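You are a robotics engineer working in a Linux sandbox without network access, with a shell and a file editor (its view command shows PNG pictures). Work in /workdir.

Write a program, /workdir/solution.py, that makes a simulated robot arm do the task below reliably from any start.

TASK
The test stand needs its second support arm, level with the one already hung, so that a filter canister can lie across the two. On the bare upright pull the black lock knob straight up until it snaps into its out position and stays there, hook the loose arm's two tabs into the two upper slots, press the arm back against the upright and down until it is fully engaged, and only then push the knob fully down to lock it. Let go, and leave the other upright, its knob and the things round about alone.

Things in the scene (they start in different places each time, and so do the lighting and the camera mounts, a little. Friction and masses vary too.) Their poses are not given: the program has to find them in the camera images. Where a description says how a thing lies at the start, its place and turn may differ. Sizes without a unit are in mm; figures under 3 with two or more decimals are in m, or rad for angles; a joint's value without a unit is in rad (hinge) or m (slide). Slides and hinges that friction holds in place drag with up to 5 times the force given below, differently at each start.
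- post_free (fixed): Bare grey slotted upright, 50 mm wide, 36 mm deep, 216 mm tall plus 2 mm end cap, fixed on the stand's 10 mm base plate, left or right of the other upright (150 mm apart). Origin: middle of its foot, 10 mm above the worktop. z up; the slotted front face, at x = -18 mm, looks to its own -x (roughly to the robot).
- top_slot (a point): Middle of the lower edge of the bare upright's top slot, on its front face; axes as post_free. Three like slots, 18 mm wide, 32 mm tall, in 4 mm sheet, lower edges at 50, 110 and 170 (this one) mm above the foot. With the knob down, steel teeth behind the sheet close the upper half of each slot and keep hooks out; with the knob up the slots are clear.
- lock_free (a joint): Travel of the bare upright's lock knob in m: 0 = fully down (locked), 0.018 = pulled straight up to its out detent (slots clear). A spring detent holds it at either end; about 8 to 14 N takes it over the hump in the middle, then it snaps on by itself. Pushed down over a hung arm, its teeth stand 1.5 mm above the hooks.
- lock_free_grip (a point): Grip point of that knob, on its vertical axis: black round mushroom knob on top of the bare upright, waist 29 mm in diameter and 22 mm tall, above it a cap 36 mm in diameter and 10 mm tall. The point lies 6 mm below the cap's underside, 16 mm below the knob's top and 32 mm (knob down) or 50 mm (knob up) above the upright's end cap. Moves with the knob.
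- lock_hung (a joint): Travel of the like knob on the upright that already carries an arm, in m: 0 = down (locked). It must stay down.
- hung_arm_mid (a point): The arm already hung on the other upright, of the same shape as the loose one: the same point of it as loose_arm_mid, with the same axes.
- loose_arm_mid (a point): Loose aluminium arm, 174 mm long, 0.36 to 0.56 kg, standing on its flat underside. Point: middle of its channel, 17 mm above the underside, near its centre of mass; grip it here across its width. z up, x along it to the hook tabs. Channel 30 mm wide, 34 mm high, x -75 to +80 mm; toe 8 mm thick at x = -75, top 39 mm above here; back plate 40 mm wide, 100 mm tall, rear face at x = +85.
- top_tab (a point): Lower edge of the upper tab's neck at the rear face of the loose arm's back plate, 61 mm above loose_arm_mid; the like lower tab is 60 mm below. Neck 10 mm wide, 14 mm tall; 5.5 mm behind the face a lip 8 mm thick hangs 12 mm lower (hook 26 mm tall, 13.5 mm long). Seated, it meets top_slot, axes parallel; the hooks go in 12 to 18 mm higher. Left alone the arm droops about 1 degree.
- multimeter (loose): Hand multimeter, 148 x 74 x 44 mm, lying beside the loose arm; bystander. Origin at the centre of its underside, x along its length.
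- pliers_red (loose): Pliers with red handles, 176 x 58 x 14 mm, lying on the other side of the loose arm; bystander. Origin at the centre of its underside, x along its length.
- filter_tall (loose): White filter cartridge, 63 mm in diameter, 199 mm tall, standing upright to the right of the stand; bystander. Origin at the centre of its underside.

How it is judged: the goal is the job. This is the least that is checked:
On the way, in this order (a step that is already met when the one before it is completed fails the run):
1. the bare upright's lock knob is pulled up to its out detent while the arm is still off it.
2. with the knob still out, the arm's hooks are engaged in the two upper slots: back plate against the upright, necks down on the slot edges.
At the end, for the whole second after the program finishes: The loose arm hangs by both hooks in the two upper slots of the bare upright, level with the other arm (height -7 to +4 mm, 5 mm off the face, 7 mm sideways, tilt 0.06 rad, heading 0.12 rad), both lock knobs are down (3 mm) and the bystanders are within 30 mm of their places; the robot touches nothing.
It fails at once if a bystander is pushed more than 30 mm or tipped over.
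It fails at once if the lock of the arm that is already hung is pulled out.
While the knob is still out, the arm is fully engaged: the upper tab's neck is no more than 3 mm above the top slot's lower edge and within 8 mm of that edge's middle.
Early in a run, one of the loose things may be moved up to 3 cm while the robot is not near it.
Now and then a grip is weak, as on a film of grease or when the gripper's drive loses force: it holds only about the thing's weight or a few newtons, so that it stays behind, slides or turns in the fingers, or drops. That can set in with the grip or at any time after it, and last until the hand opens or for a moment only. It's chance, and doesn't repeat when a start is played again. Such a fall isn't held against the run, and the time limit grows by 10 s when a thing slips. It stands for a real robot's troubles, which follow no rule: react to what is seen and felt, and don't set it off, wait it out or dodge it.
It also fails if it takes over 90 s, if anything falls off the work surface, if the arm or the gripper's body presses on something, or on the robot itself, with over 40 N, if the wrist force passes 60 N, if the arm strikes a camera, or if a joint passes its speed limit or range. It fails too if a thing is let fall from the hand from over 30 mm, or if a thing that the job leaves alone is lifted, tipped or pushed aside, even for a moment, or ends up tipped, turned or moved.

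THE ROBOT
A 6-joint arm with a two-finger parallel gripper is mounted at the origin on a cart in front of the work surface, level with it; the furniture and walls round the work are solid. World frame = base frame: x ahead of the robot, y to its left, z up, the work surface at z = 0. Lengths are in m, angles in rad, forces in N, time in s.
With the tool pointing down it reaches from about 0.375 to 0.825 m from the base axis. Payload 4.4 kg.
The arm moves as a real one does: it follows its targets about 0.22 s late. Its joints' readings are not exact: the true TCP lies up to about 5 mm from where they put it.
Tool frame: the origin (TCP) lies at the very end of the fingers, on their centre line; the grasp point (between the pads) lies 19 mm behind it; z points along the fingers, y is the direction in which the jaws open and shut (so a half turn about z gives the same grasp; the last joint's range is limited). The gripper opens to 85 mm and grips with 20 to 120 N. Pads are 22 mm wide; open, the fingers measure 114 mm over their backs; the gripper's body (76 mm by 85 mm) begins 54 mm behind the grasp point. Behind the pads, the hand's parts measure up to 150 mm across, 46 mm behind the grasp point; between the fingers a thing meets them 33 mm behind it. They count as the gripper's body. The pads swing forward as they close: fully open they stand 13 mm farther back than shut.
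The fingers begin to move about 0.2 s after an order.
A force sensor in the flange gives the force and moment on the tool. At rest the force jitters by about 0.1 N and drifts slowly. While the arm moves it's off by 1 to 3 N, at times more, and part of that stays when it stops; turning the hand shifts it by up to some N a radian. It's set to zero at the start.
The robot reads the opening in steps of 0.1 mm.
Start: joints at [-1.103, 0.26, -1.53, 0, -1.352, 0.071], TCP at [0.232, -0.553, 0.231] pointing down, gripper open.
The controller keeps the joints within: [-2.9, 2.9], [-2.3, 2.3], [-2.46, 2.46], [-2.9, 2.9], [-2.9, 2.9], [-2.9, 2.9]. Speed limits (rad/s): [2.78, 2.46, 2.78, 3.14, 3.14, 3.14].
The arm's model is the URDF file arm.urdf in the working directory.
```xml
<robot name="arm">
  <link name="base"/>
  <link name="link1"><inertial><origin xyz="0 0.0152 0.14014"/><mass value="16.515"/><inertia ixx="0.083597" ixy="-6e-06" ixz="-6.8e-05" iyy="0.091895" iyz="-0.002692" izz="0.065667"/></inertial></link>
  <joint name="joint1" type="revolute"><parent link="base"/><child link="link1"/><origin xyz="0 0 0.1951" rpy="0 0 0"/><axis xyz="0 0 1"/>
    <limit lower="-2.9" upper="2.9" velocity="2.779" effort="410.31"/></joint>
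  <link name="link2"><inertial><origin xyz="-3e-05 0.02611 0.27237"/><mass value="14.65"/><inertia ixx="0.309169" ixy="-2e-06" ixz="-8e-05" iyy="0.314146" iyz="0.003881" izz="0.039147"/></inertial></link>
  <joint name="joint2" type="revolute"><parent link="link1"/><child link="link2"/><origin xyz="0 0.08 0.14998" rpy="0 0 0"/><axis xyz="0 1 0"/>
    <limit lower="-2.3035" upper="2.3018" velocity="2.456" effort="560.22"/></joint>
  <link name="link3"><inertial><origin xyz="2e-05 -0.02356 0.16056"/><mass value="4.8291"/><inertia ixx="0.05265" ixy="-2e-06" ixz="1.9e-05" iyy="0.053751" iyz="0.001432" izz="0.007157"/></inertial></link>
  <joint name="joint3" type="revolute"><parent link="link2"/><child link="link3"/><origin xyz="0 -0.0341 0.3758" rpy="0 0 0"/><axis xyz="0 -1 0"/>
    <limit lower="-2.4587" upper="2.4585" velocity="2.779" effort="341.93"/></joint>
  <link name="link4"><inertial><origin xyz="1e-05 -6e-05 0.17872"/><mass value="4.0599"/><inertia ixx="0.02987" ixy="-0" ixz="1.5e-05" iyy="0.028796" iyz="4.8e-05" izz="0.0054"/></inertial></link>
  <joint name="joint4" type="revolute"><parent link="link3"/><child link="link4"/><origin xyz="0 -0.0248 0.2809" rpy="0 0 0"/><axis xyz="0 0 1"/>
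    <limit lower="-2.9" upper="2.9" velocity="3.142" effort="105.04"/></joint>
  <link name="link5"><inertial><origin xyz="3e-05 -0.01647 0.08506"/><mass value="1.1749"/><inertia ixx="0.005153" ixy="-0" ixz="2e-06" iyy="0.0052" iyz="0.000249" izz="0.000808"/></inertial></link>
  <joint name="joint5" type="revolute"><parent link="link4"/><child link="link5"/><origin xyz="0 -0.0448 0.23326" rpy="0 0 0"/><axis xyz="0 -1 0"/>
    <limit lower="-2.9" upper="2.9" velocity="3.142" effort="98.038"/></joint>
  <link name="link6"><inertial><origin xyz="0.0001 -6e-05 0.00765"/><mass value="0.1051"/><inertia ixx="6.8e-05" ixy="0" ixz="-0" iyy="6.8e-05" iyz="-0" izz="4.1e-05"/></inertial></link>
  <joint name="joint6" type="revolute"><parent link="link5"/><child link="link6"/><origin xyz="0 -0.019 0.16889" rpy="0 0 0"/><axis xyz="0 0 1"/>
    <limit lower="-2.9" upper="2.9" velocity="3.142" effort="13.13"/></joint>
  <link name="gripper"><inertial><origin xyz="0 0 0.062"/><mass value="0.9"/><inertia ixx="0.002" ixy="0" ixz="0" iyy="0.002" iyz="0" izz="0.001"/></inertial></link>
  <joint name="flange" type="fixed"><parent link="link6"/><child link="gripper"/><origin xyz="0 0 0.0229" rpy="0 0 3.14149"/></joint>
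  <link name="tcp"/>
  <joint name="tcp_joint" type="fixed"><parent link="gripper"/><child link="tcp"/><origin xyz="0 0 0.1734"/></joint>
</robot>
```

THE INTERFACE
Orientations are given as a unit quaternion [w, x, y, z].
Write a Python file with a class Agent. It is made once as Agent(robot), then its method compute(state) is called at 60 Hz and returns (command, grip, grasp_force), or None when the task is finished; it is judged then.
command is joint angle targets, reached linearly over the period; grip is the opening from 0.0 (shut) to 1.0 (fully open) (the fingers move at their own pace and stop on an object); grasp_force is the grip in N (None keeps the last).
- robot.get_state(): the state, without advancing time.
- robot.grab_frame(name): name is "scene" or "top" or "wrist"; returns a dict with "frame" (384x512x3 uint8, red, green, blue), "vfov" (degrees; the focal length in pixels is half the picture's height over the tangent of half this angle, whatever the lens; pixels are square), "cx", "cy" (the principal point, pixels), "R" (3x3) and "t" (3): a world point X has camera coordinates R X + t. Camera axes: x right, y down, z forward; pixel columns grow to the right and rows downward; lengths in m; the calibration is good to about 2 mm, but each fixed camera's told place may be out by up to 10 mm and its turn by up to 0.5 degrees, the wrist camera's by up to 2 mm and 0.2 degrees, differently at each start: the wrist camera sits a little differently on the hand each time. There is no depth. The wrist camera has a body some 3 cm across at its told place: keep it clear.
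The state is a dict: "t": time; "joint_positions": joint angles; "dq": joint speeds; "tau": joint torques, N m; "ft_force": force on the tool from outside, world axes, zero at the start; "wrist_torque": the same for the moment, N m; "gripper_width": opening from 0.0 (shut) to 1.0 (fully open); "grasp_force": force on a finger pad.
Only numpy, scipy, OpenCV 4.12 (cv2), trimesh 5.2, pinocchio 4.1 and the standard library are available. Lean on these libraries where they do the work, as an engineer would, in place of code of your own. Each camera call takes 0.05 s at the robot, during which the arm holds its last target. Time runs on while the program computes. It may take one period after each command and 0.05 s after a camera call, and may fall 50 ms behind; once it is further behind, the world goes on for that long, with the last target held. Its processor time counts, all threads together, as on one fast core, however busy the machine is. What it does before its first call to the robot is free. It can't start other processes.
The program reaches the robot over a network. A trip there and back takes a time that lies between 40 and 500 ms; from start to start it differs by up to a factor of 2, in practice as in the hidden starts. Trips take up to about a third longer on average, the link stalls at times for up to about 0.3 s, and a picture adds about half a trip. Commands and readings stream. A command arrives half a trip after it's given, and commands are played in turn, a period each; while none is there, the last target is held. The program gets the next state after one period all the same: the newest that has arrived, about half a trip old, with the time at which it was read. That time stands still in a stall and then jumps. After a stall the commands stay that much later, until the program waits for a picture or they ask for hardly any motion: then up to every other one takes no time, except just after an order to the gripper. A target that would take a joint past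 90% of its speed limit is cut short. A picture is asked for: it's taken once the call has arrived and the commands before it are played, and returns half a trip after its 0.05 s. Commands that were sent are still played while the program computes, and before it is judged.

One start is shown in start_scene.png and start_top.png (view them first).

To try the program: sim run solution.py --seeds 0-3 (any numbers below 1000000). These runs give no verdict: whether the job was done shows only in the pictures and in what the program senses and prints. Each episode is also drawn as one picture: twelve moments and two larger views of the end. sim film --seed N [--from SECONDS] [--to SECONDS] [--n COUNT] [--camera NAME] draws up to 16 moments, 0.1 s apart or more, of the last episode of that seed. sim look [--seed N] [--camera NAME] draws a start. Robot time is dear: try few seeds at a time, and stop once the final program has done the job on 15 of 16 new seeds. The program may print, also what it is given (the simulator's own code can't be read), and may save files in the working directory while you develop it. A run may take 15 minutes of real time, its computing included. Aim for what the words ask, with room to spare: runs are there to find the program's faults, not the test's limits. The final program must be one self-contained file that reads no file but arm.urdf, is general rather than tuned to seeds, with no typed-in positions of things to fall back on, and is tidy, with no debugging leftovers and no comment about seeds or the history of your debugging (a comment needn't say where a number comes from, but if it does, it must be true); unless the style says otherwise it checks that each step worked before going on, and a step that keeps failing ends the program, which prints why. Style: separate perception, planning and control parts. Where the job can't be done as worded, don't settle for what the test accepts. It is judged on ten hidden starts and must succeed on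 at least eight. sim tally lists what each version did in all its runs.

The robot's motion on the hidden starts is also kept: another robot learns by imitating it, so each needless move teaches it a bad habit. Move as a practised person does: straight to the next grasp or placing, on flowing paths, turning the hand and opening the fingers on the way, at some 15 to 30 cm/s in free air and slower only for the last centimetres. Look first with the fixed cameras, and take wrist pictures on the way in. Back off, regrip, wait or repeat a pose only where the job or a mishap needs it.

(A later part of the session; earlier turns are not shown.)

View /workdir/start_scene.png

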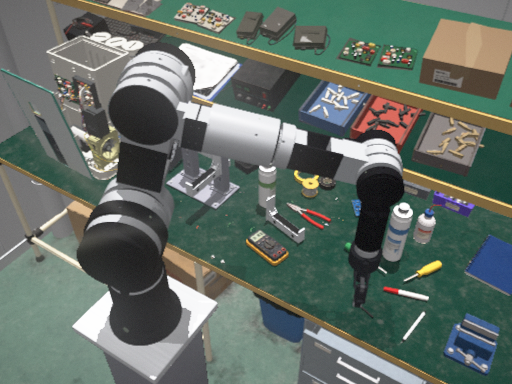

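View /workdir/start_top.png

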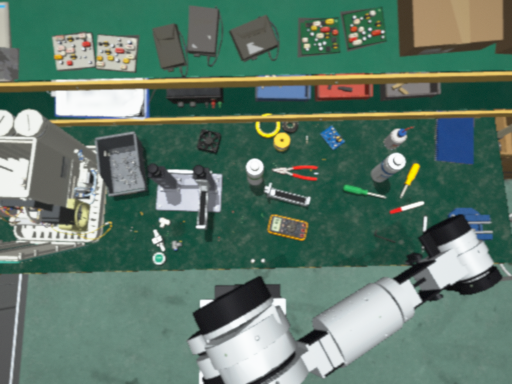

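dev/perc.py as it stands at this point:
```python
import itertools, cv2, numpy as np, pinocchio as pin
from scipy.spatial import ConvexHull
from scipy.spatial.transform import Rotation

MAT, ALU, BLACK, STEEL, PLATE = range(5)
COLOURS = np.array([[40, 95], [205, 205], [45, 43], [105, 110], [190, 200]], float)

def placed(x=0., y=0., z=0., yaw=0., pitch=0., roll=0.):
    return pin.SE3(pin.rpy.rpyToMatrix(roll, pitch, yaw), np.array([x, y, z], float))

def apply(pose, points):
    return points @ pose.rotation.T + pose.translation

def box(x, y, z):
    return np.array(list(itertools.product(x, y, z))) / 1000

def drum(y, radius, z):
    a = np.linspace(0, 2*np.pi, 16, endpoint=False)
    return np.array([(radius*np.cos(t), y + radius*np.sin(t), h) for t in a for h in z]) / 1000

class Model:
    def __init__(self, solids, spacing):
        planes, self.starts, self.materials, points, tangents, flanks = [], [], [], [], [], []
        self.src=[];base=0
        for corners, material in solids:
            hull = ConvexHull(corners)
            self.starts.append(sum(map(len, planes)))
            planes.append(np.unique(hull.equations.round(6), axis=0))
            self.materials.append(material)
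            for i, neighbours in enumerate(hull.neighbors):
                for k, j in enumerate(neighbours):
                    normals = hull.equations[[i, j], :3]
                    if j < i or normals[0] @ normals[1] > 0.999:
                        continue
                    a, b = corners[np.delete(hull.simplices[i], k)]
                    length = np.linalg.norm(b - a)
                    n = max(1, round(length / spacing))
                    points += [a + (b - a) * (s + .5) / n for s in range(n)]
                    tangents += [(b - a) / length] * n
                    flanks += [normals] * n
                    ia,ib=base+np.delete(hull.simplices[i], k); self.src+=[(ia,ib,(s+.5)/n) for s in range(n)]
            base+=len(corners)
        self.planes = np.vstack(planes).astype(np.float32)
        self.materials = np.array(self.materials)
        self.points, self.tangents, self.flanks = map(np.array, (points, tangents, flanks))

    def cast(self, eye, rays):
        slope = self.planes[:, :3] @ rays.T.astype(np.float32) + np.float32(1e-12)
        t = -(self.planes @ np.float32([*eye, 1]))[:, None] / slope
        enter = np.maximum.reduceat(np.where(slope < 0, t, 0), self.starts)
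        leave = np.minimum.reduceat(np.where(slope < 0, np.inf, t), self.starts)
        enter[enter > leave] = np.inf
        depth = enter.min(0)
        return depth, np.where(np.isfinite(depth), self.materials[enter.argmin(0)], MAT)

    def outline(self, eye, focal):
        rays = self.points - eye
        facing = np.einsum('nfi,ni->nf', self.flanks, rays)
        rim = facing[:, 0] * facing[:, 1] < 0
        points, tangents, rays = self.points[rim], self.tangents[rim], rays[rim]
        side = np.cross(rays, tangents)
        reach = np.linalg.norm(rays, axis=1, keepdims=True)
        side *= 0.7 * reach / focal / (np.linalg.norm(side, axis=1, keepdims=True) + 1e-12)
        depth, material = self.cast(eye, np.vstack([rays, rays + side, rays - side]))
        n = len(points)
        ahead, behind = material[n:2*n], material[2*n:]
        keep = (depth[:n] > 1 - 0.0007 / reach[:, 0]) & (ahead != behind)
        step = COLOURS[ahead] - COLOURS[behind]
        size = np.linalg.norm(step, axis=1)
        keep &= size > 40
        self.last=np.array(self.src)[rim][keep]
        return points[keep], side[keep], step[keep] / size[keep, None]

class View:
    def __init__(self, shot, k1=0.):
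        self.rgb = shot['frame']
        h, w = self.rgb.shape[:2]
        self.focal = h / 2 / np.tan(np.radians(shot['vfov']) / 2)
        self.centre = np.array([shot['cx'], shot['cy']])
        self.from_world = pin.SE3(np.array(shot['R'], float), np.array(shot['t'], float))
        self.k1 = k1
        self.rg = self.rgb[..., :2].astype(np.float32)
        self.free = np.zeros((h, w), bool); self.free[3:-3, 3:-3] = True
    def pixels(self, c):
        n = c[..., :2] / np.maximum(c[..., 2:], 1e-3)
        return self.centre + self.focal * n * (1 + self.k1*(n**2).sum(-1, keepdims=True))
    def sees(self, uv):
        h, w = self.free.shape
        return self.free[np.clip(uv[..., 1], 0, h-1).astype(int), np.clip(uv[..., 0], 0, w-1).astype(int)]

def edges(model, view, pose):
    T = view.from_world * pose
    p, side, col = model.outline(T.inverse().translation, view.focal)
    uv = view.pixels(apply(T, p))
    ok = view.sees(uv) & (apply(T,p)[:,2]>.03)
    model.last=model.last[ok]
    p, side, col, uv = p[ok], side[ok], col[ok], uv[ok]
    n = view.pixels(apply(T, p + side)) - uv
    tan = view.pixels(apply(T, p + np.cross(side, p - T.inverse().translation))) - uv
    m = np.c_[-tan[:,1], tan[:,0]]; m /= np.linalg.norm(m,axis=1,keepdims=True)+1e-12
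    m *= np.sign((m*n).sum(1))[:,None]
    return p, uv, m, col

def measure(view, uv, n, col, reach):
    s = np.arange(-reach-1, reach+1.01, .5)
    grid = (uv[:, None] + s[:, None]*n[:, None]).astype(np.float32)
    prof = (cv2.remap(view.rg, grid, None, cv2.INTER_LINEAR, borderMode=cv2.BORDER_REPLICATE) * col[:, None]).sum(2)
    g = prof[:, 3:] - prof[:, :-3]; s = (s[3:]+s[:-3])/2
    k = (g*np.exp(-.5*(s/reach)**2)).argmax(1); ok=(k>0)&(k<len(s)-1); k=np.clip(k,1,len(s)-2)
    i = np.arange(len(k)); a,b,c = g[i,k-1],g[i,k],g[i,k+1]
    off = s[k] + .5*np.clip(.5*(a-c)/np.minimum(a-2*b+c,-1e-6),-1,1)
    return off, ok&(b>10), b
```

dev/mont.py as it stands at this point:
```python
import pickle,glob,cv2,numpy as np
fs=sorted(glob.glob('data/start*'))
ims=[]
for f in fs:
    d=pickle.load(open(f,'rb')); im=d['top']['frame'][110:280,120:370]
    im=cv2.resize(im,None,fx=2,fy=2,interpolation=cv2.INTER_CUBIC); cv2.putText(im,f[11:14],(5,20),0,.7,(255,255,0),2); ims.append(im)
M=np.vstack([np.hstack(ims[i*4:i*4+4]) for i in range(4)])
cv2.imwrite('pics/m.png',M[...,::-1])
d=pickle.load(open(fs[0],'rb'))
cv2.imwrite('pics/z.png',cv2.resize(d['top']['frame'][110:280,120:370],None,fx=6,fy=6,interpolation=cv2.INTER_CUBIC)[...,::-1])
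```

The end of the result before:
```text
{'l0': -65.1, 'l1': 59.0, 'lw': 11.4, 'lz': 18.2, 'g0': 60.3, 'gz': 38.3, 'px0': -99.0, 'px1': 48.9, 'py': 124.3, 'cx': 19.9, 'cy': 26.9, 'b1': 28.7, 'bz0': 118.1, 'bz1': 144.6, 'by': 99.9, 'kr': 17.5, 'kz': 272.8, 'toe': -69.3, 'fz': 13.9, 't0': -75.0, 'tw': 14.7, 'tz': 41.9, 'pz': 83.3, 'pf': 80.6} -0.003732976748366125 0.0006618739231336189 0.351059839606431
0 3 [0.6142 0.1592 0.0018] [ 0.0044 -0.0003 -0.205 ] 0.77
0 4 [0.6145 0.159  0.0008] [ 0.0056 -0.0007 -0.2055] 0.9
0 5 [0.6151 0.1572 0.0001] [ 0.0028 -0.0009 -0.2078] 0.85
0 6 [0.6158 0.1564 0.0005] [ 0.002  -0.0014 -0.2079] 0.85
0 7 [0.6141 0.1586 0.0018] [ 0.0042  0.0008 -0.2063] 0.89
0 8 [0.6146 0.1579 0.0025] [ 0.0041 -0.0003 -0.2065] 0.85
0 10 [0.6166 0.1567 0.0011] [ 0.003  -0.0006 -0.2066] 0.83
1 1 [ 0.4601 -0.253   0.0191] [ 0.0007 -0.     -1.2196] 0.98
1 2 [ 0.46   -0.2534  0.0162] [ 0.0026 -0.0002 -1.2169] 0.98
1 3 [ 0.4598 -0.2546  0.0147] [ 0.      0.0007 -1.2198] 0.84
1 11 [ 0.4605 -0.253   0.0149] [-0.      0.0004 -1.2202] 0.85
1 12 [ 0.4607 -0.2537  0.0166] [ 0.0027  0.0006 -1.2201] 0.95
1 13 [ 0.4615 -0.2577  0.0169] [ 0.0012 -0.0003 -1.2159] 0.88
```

```bash
cd /workdir; cat > dev/p1.py <<'E'
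"""Hang the loose support arm on the test stand's bare upright and lock it.

Parts: geometry of the things, perception (edge models fitted to camera pictures), planning
(grasp choice and blended, collision-checked paths), control (command stream and guarded moves)
and the job that ties them together.
"""
import itertools
import os
from collections import deque, namedtuple

import cv2
import numpy as np
import pinocchio as pin
from scipy.spatial import ConvexHull

cv2.setNumThreads(1)

PERIOD = 1 / 60
MM = 0.001


class Failure(Exception):
    """The job cannot go on; the message says why."""


def placed(x=0.0, y=0.0, z=0.0, yaw=0.0, pitch=0.0, roll=0.0):
    return pin.SE3(pin.rpy.rpyToMatrix(roll, pitch, yaw), np.array([x, y, z], float))


def apply(pose, points):
    return points @ pose.rotation.T + pose.translation


def heading(pose):
    return np.arctan2(pose.rotation[1, 0], pose.rotation[0, 0])


def wrap(angle):
    return (angle + np.pi) % (2 * np.pi) - np.pi


# ---------------------------------------------------------------------------------------------
# Geometry. Solids are given in mm. The stand's frame lies on the worktop midway between the
# uprights, x into their front faces; the arm's frame is loose_arm_mid.
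# ---------------------------------------------------------------------------------------------

MAT, ALU, BLACK, STEEL, PLATE = range(5)
COLOURS = np.array([[40, 95], [205, 205], [45, 43], [105, 110], [190, 200]], float)  # red, green

POST_OFFSET = 75 * MM
KNOB_TOP = 276 * MM
KNOB_TRAVEL = 18 * MM
ARM_MID_HEIGHT = 17 * MM
HOOK_LENGTH = 13.5 * MM
HOOK_LIFT = 15 * MM


def box(x, y, z):
    return np.array(list(itertools.product(x, y, z)), float) * MM


def drum(y, radius, z):
    angles = np.linspace(0, 2 * np.pi, 16, endpoint=False)
    return np.array([(radius * np.cos(a), y + radius * np.sin(a), h) for a in angles for h in z]) * MM


def seat(side):
    """Pose of an arm hanging on the left (+1) or right (-1) upright, in the stand's frame."""
    return placed(-103 * MM, side * POST_OFFSET, 119 * MM)


def arm_solids():
    solids = [(box((-75, 80), (-15, 15), (-17, 17)), ALU),
              (box((-75, -68.5), (-15, 15), (17, 41)), ALU),
              (box((80, 85), (-20, 20), (-17, 83)), ALU),
              (box((-65, 59), (-11.7, 11.7), (17, 18.2)), BLACK)]
    for z in (1, 61):
        solids += [(box((85, 90.5), (-5, 5), (z, z + 14)), ALU),
                   (box((90.5, 98.5), (-5, 5), (z - 12, z + 14)), ALU)]
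    for faces in ((-15, -12), (12, 15)):
        gusset = [(x, y, z) for x, z in ((60, 17), (80, 17), (80, 38)) for y in faces]
        solids.append((np.array(gusset) * MM, ALU))
    return solids


def post_solids(side, travel):
    y, up = side * POST_OFFSET / MM, travel / MM
    return [(box((-18, 18), (y - 25, y + 25), (14, 226)), STEEL),
            (box((-20, 20), (y - 27, y + 27), (226, 228)), BLACK),
            (drum(y, 14.5, (244 + up, 266 + up)), BLACK),
            (drum(y, 17.7, (266 + up, 273 + up)), BLACK)]


def stand_solids(bare_side, travel):
    return [(box((-99, 49), (-124.5, 124.5), (0, 10)), PLATE),
            (box((18, 28.5), (-100, 100), (118, 144.5)), ALU),
            *post_solids(bare_side, travel), *post_solids(-bare_side, 0),
            *[(apply(seat(-bare_side), corners), material) for corners, material in arm_solids()]]


def filter_solids():
    return [(drum(0, 31.5, (0, 183)), ALU)]


# ---------------------------------------------------------------------------------------------
# Perception
# ---------------------------------------------------------------------------------------------

Outline = namedtuple("Outline", "pixels normals contrast motion")
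Fit = namedtuple("Fit", "pose quality count")


class Model:
    """A thing made of convex solids, with points sampled along their edges."""

    def __init__(self, solids, spacing):
        planes, points, tangents, flanks = [], [], [], []
        for corners, _ in solids:
            hull = ConvexHull(corners)
            planes.append(np.unique(hull.equations.round(6), axis=0))
            for face, corner in np.ndindex(hull.neighbors.shape):
                other = hull.neighbors[face, corner]
                normals = hull.equations[[face, other], :3]
                if other < face or normals[0] @ normals[1] > 0.999:
                    continue
                a, b = corners[np.delete(hull.simplices[face], corner)]
                length = np.linalg.norm(b - a)
                count = max(1, round(length / spacing))
                points += [a + (b - a) * (k + 0.5) / count for k in range(count)]
                tangents += [(b - a) / length] * count
                flanks += [normals] * count
        self.first_planes = np.cumsum([0] + [len(p) for p in planes[:-1]])
        self.planes = np.vstack(planes).astype(np.float32)
        self.materials = np.array([material for _, material in solids])
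        self.points, self.tangents, self.flanks = np.array(points), np.array(tangents), np.array(flanks)

    def cast(self, eye, rays):
        """Depth (in ray lengths) and material of what each ray hits first."""
        slope = self.planes[:, :3] @ rays.T.astype(np.float32) + np.float32(1e-12)
        depth = -(self.planes @ np.float32([*eye, 1]))[:, None] / slope
        spans = zip(np.split(np.where(slope < 0, depth, 0), self.first_planes[1:]),
                    np.split(np.where(slope < 0, np.inf, depth), self.first_planes[1:]))
        enter, leave = np.array([(a.max(0), b.min(0)) for a, b in spans]).transpose(1, 0, 2)
        enter[enter > leave] = np.inf
        nearest = enter.min(0)
        return nearest, np.where(np.isfinite(nearest), self.materials[enter.argmin(0)], MAT)

    def outline(self, view, pose):
        """The visible edge points that part two unlike materials, as they should appear in a view."""
        to_camera = view.from_world * pose
        eye = to_camera.inverse().translation
        facing = np.einsum("nfi,ni->nf", self.flanks, self.points - eye)
        local = apply(to_camera, self.points)
        rim = (facing[:, 0] * facing[:, 1] < 0) & (local[:, 2] > 0.03) & view.sees(view.project(local))
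        points, local = self.points[rim], local[rim]
        rays = points - eye
        across = np.cross(rays, self.tangents[rim])
        across /= np.linalg.norm(across, axis=1, keepdims=True) + 1e-12
        aside = across * 0.7 * local[:, 2:] / view.focal
        depth, material = (a.reshape(3, -1) for a in self.cast(eye, np.vstack([rays, rays + aside, rays - aside])))
        contrast = COLOURS[material[1]] - COLOURS[material[2]]
        strength = np.linalg.norm(contrast, axis=1, keepdims=True)
        keep = ((1 - depth[0]) * local[:, 2] < 0.7 * MM) & (strength[:, 0] > 40)

        points, local = points[keep], local[keep]
        normals = (across[keep] @ to_camera.rotation.T)[:, :2]
        normals /= np.linalg.norm(normals, axis=1, keepdims=True) + 1e-12
        slide = to_camera.rotation[:2] - (local[:, :2] / local[:, 2:])[:, :, None] * to_camera.rotation[2]
        slide *= view.focal / local[:, 2, None, None]
        motion = np.concatenate([slide, np.cross(points[:, None], slide)], axis=2)
        return Outline(view.project(local), normals, contrast[keep] / strength[keep], motion)


class View:
    """A camera picture with its calibration; `hidden` lists pixel polygons to be ignored."""

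    def __init__(self, shot, hidden=()):
        self.rgb = shot["frame"]
        height, width = self.rgb.shape[:2]
        self.focal = height / 2 / np.tan(np.radians(shot["vfov"]) / 2)
        self.centre = np.array([shot["cx"], shot["cy"]])
        self.from_world = pin.SE3(np.array(shot["R"], float), np.array(shot["t"], float))
        self.image = self.rgb[..., :2].astype(np.float32)
        self.usable = np.pad(np.ones((height - 8, width - 8), np.uint8), 4)
        for polygon in hidden:
            cv2.fillPoly(self.usable, [np.int32(polygon)], 0)
        self._gradients = {}

    def project(self, local):
        return self.centre + self.focal * local[..., :2] / np.maximum(local[..., 2:], 1e-3)

    def on_plane(self, pixel, z):
        """The world point at height z that a pixel shows."""
        to_world = self.from_world.inverse()
        ray = to_world.rotation @ np.append((pixel - self.centre) / self.focal, 1)
        return to_world.translation + ray * (z - to_world.translation[2]) / ray[2]

    def sees(self, pixels):
        height, width = self.usable.shape
        return self.usable[np.clip(pixels[:, 1], 0, height - 1).astype(int),
                           np.clip(pixels[:, 0], 0, width - 1).astype(int)] > 0

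    def gradients(self, blur):
        if blur not in self._gradients:
            smooth = cv2.GaussianBlur(self.image, (0, 0), blur)
            self._gradients[blur] = cv2.merge([cv2.Sobel(smooth, -1, dx, 1 - dx, scale=blur / 8) for dx in (1, 0)])
        return self._gradients[blur]

    def edge_offsets(self, outline, reach):
        """For each outline point: pixels along its normal to the matching edge, and whether there is one."""
        steps = np.arange(-reach - 1, reach + 1.1, 0.5)
        grid = outline.pixels[:, None] + steps[:, None] * outline.normals[:, None]
        colours = cv2.remap(self.image, np.float32(grid), None, cv2.INTER_LINEAR, borderMode=cv2.BORDER_REPLICATE)
        profile = np.einsum("nsc,nc->ns", colours, outline.contrast)
        rise, steps = profile[:, 3:] - profile[:, :-3], (steps[3:] + steps[:-3]) / 2
        best = (rise * np.exp(-0.5 * (steps / reach) ** 2)).argmax(1)
        inner = np.clip(best, 1, len(steps) - 2)
        before, peak, after = (rise[np.arange(len(rise)), inner + k] for k in (-1, 0, 1))
        fraction = np.clip(0.5 * (before - after) / np.minimum(before - 2 * peak + after, -1e-6), -1, 1)
        bloom = 0.35 * np.sign(outline.contrast.sum(1)) * np.clip(peak / 100, 0, 1)  # bright faces look larger
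        return steps[inner] + 0.5 * fraction + bloom, (best == inner) & (peak > 8)


def twists(**axes):
    """All combinations of small motions; each keyword is an axis with (half range, step)."""
    names = ("x", "y", "z", "roll", "pitch", "yaw")
    spans = [axes.get(name, (0, 1)) for name in names]
    values = [step * np.arange(-round(half / step), round(half / step) + 1) for half, step in spans]
    return np.float32(np.stack(np.meshgrid(*values), -1).reshape(-1, 6))


def scan(model, view, guess, shifts, blur):
    """Try the guess with each small motion; return the best match's score and pose."""
    outline = model.outline(view, guess)
    if len(outline.pixels) < 12:
        return 0.0, guess
    pixels, normals, contrast, motion = (np.float32(a[::1 + len(a) // 120]) for a in outline)
    where = (shifts @ motion.reshape(-1, 6).T).reshape(len(shifts), -1, 2) + pixels
    gradient = cv2.remap(view.gradients(blur), where, None, cv2.INTER_NEAREST)
    weights = (normals[:, :, None] * contrast[:, None]).reshape(-1, 4)
    scores = np.tanh(np.einsum("knc,nc->kn", gradient, weights) / 10).mean(1)
    shift = np.float64(shifts[scores.argmax()])
    return scores.max(), guess * pin.SE3(pin.exp3(shift[3:]), shift[:3])


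def refine(model, view, guess, spread, reaches=(5, 3, 2), prior=None):
    """Robust least-squares fit of the outline; `spread` is the trust in the prior pose, axis by axis."""
    pose, prior = guess, prior or guess
    stiffness = 1 / np.square(spread)
    for reach in reaches:
        outline = model.outline(view, pose)
        if len(outline.pixels) < 12:
            return Fit(guess, 0.0, 0)
        offsets, found = view.edge_offsets(outline, reach)
        jacobian = np.einsum("na,nak->nk", outline.normals, outline.motion)
        pull = stiffness * pin.log6(prior.actInv(pose)).vector
        step = np.zeros(6)
        for _ in range(5):
            weights = found / (1 + ((offsets - jacobian @ step) / (reach / 3)) ** 2) ** 2
            step = np.linalg.solve(jacobian.T @ (weights[:, None] * jacobian) + np.diag(stiffness),
                                   jacobian.T @ (weights * offsets) - pull)
        pose = pose * pin.exp6(step)
    return Fit(pose, np.mean(found & (np.abs(offsets - jacobian @ step) < 0.9)), len(offsets))


def grey_blobs(view, thickness, areas, z):
    """Centre and long-axis direction of the colourless patches within the robot's reach."""
    smooth = cv2.GaussianBlur(view.rgb, (0, 0), 0.7).astype(np.float32)
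    mask = np.uint8(np.ptp(smooth, axis=2) < 0.24 * smooth.max(2))
    pixel = (view.from_world.inverse().translation[2] - z) / view.focal
    size = int(thickness / pixel) | 1
    mask = cv2.morphologyEx(mask, cv2.MORPH_CLOSE, np.ones((2, 2), np.uint8))
    mask = cv2.morphologyEx(mask, cv2.MORPH_OPEN, cv2.getStructuringElement(cv2.MORPH_ELLIPSE, (size, size)))
    for contour in cv2.findContours(mask, cv2.RETR_EXTERNAL, cv2.CHAIN_APPROX_SIMPLE)[0]:
        m = cv2.moments(contour)
        if not areas[0] < m["m00"] * pixel ** 2 < areas[1]:
            continue
        middle = np.array([m["m10"], m["m01"]]) / m["m00"]
        angle = 0.5 * np.arctan2(2 * m["mu11"], m["mu20"] - m["mu02"])
        centre = view.on_plane(middle, z)
        along = view.on_plane(middle + (np.cos(angle), np.sin(angle)), z) - centre
        if 0.28 < np.hypot(*centre[:2]) < 0.8:
            yield centre, np.arctan2(along[1], along[0])
E
cat > dev/t1.py <<'E'
import sys,pickle,glob,time;sys.path.insert(0,'dev')
from p1 import *
np.set_printoptions(precision=3,suppress=True,linewidth=200)
S={s:Model(stand_solids(s,0),.008) for s in(1,-1)};A=Model(arm_solids(),.004);F=Model(filter_solids(),.01)
FL=np.array([.02,.02,1e-4,1e-4,1e-4,.2])
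ims=[]
for f in sorted(glob.glob('data/start*')):
    v=View(pickle.load(open(f,'rb'))['top']);t=time.process_time()
    c=[]
    sh=twists(x=(.048,.008),y=(.048,.008),yaw=(.14,.07))
    B=list(grey_blobs(v,.07,(.02,.07),.05))
    for p,a in B:
        for s in S:
            for yaw in(-.35,0,.35): c.append((*scan(S[s],v,placed(p[0],p[1],0,yaw)*placed(.02),sh,1.5),s))
    c.sort(key=lambda x:-x[0]);fits=[(refine(S[s],v,P,FL,(3,2,2)),s,sc) for sc,P,s in c[:3]];fs,s,sc=max(fits,key=lambda x:x[0].quality)
    t1=time.process_time()
    c=[];sh=twists(x=(.024,.006),y=(.02,.004),yaw=(.18,.06));B2=list(grey_blobs(v,.015,(.003,.014),.03))
    for p,a in B2:
        for k in(0,np.pi): c.append(scan(A,v,placed(p[0],p[1],.017,a+k)*placed(-.012),sh,1.))
    c.sort(key=lambda x:-x[0]);fa=sorted([refine(A,v,P,FL,(2,2)) for sc,P in c[:4]],key=lambda x:-x.quality)
    t2=time.process_time()
    cf=sorted([scan(F,v,placed(p[0],p[1]),twists(x=(.03,.005),y=(.03,.005)),1.) for p,a in grey_blobs(v,.045,(.002,.009),.15)],key=lambda x:-x[0])
    post=apply(fs.pose,np.array([0,s*.075,0]));a=fa[0].pose
    print(f[11:14],len(B),s,post[:2],'yaw %.2f'%heading(fs.pose),np.array([x[0].quality for x in fits]),'|',len(B2),a.translation[:2],'r %.3f rel %.2f'%(np.hypot(*a.translation[:2]),wrap(heading(a)-np.arctan2(*a.translation[1::-1]))),np.array([x.quality for x in fa]),np.array([x[0] for x in c[:3]]),'|',[(round(float(x),2),*P.translation[:2].round(2).tolist()) for x,P in cf[:3]],'%.2f %.2f'%(t1-t,t2-t1))
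    im=cv2.resize(v.rgb,None,fx=2,fy=2)
    for M,P in((S[s],fs.pose),(A,a),(F,cf[0][1])):
        for q in M.outline(v,P).pixels: im[int(q[1]*2+1),int(q[0]*2+1)]=(255,0,255)
    ims.append(im[220:560,240:740])
cv2.imwrite('pics/m.png',np.vstack([np.hstack(ims[i*4:i*4+4]) for i in range(4)])[...,::-1])
E
OMP_NUM_THREADS=1 python dev/t1.py
```

View /workdir/pics/m.png

```text
000 1 -1 [0.607 0.081] yaw -0.23 [0.868 0.868 0.599] | 4 [ 0.464 -0.258] r 0.531 rel -0.73 [0.977 0.673 0.496 0.41 ] [0.874 0.702 0.338] | [(1.0, 0.59, -0.09), (0.56, 0.56, -0.22)] 0.22 0.08
001 1 1 [0.597 0.222] yaw -0.21 [0.849 0.852 0.607] | 5 [ 0.459 -0.275] r 0.535 rel 0.00 [0.929 0.635 0.332 0.236] [0.747 0.61  0.399] | [(0.99, 0.57, -0.1), (0.61, 0.49, -0.15)] 0.13 0.12
002 1 -1 [0.577 0.007] yaw 0.03 [0.749 0.278 0.475] | 5 [ 0.429 -0.236] r 0.490 rel -2.08 [0.802 0.465 0.424 0.243] [0.865 0.689 0.376] | [(0.98, 0.62, -0.16), (0.73, 0.43, -0.35)] 0.11 0.08
003 1 -1 [0.619 0.133] yaw 0.14 [0.857 0.848 0.632] | 4 [ 0.465 -0.171] r 0.495 rel 0.73 [0.798 0.633 0.4   0.336] [0.838 0.625 0.394] | [(0.99, 0.69, -0.05), (0.96, 0.61, -0.53), (0.64, 0.45, -0.04)] 0.09 0.08
004 3 1 [0.639 0.256] yaw -0.11 [0.815 0.802 0.569] | 3 [ 0.548 -0.196] r 0.582 rel -2.06 [0.756 0.471 0.408 0.382] [0.706 0.637 0.405] | [(0.93, 0.6, -0.54), (0.91, 0.64, -0.07), (0.72, 0.6, -0.29)] 0.14 0.06
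005 3 1 [0.644 0.18 ] yaw -0.10 [0.785 0.482 0.57 ] | 5 [ 0.448 -0.191] r 0.487 rel -1.00 [0.813 0.619 0.439 0.259] [0.834 0.657 0.4  ] | [(0.9, 0.66, -0.14), (0.49, 0.55, -0.19)] 0.14 0.09
006 1 1 [0.64  0.227] yaw -0.05 [0.831 0.374 0.59 ] | 4 [ 0.516 -0.163] r 0.541 rel -2.95 [0.7   0.604 0.48  0.222] [0.844 0.639 0.403] | [(0.96, 0.68, -0.09), (0.72, 0.46, -0.27)] 0.11 0.08
007 1 -1 [0.605 0.047] yaw -0.12 [0.812 0.815 0.596] | 3 [ 0.445 -0.18 ] r 0.480 rel -0.18 [0.863 0.553 0.458 0.335] [0.776 0.606 0.377] | [(0.98, 0.62, -0.13), (0.67, 0.49, -0.09)] 0.11 0.09
008 2 1 [0.605 0.238] yaw -0.18 [0.867 0.863 0.615] | 9 [ 0.416 -0.328] r 0.529 rel 0.40 [0.815 0.547 0.451 0.251] [0.879 0.678 0.371] | [(0.97, 0.57, -0.09), (0.59, 0.46, -0.2)] 0.14 0.10
009 1 1 [0.606 0.285] yaw -0.11 [0.869 0.875 0.601] | 5 [ 0.432 -0.179] r 0.468 rel -1.17 [0.947 0.594 0.462 0.248] [0.851 0.65  0.358] | [(0.99, 0.59, -0.04), (0.45, 0.56, -0.22), (0.08, 0.7, 0.1)] 0.12 0.09
010 1 1 [0.581 0.255] yaw -0.21 [0.891 0.884 0.646] | 4 [ 0.408 -0.305] r 0.509 rel 3.10 [0.907 0.658 0.419 0.38 ] [0.829 0.596 0.363] | [(0.99, 0.54, -0.08), (0.77, 0.59, -0.52), (0.52, 0.33, -0.37)] 0.12 0.07
011 1 1 [0.606 0.255] yaw -0.14 [0.837 0.84  0.618] | 5 [ 0.488 -0.232] r 0.540 rel 0.76 [0.785 0.522 0.43  0.408] [0.803 0.597 0.441] | [(0.97, 0.59, -0.06), (0.68, 0.44, -0.1)] 0.09 0.10
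012 1 1 [0.618 0.104] yaw 0.05 [0.822 0.614 0.811] | 5 [ 0.437 -0.265] r 0.511 rel -0.16 [0.881 0.5   0.244 0.235] [0.744 0.598 0.374] | [(0.92, 0.66, -0.21), (0.71, 0.51, -0.18)] 0.12 0.07
013 1 1 [0.571 0.211] yaw -0.15 [0.915 0.915 0.64 ] | 4 [ 0.424 -0.245] r 0.490 rel 1.06 [0.8   0.602 0.402 0.39 ] [0.839 0.56  0.38 ] | [(0.99, 0.57, -0.11), (0.67, 0.37, -0.12)] 0.13 0.09
014 1 -1 [0.609 0.053] yaw -0.11 [0.88  0.88  0.618] | 4 [ 0.457 -0.192] r 0.495 rel 0.18 [0.874 0.544 0.336 0.29 ] [0.86  0.679 0.336] | [(0.98, 0.62, -0.12), (0.6, 0.51, -0.06)] 0.10 0.07
015 1 1 [0.622 0.191] yaw -0.20 [0.781 0.775 0.586] | 4 [ 0.395 -0.3  ] r 0.496 rel -2.60 [0.791 0.545 0.408 0.402] [0.689 0.661 0.323] | [(0.93, 0.6, -0.15), (0.63, 0.32, -0.4), (0.07, 0.72, 0.12)] 0.13 0.10
```

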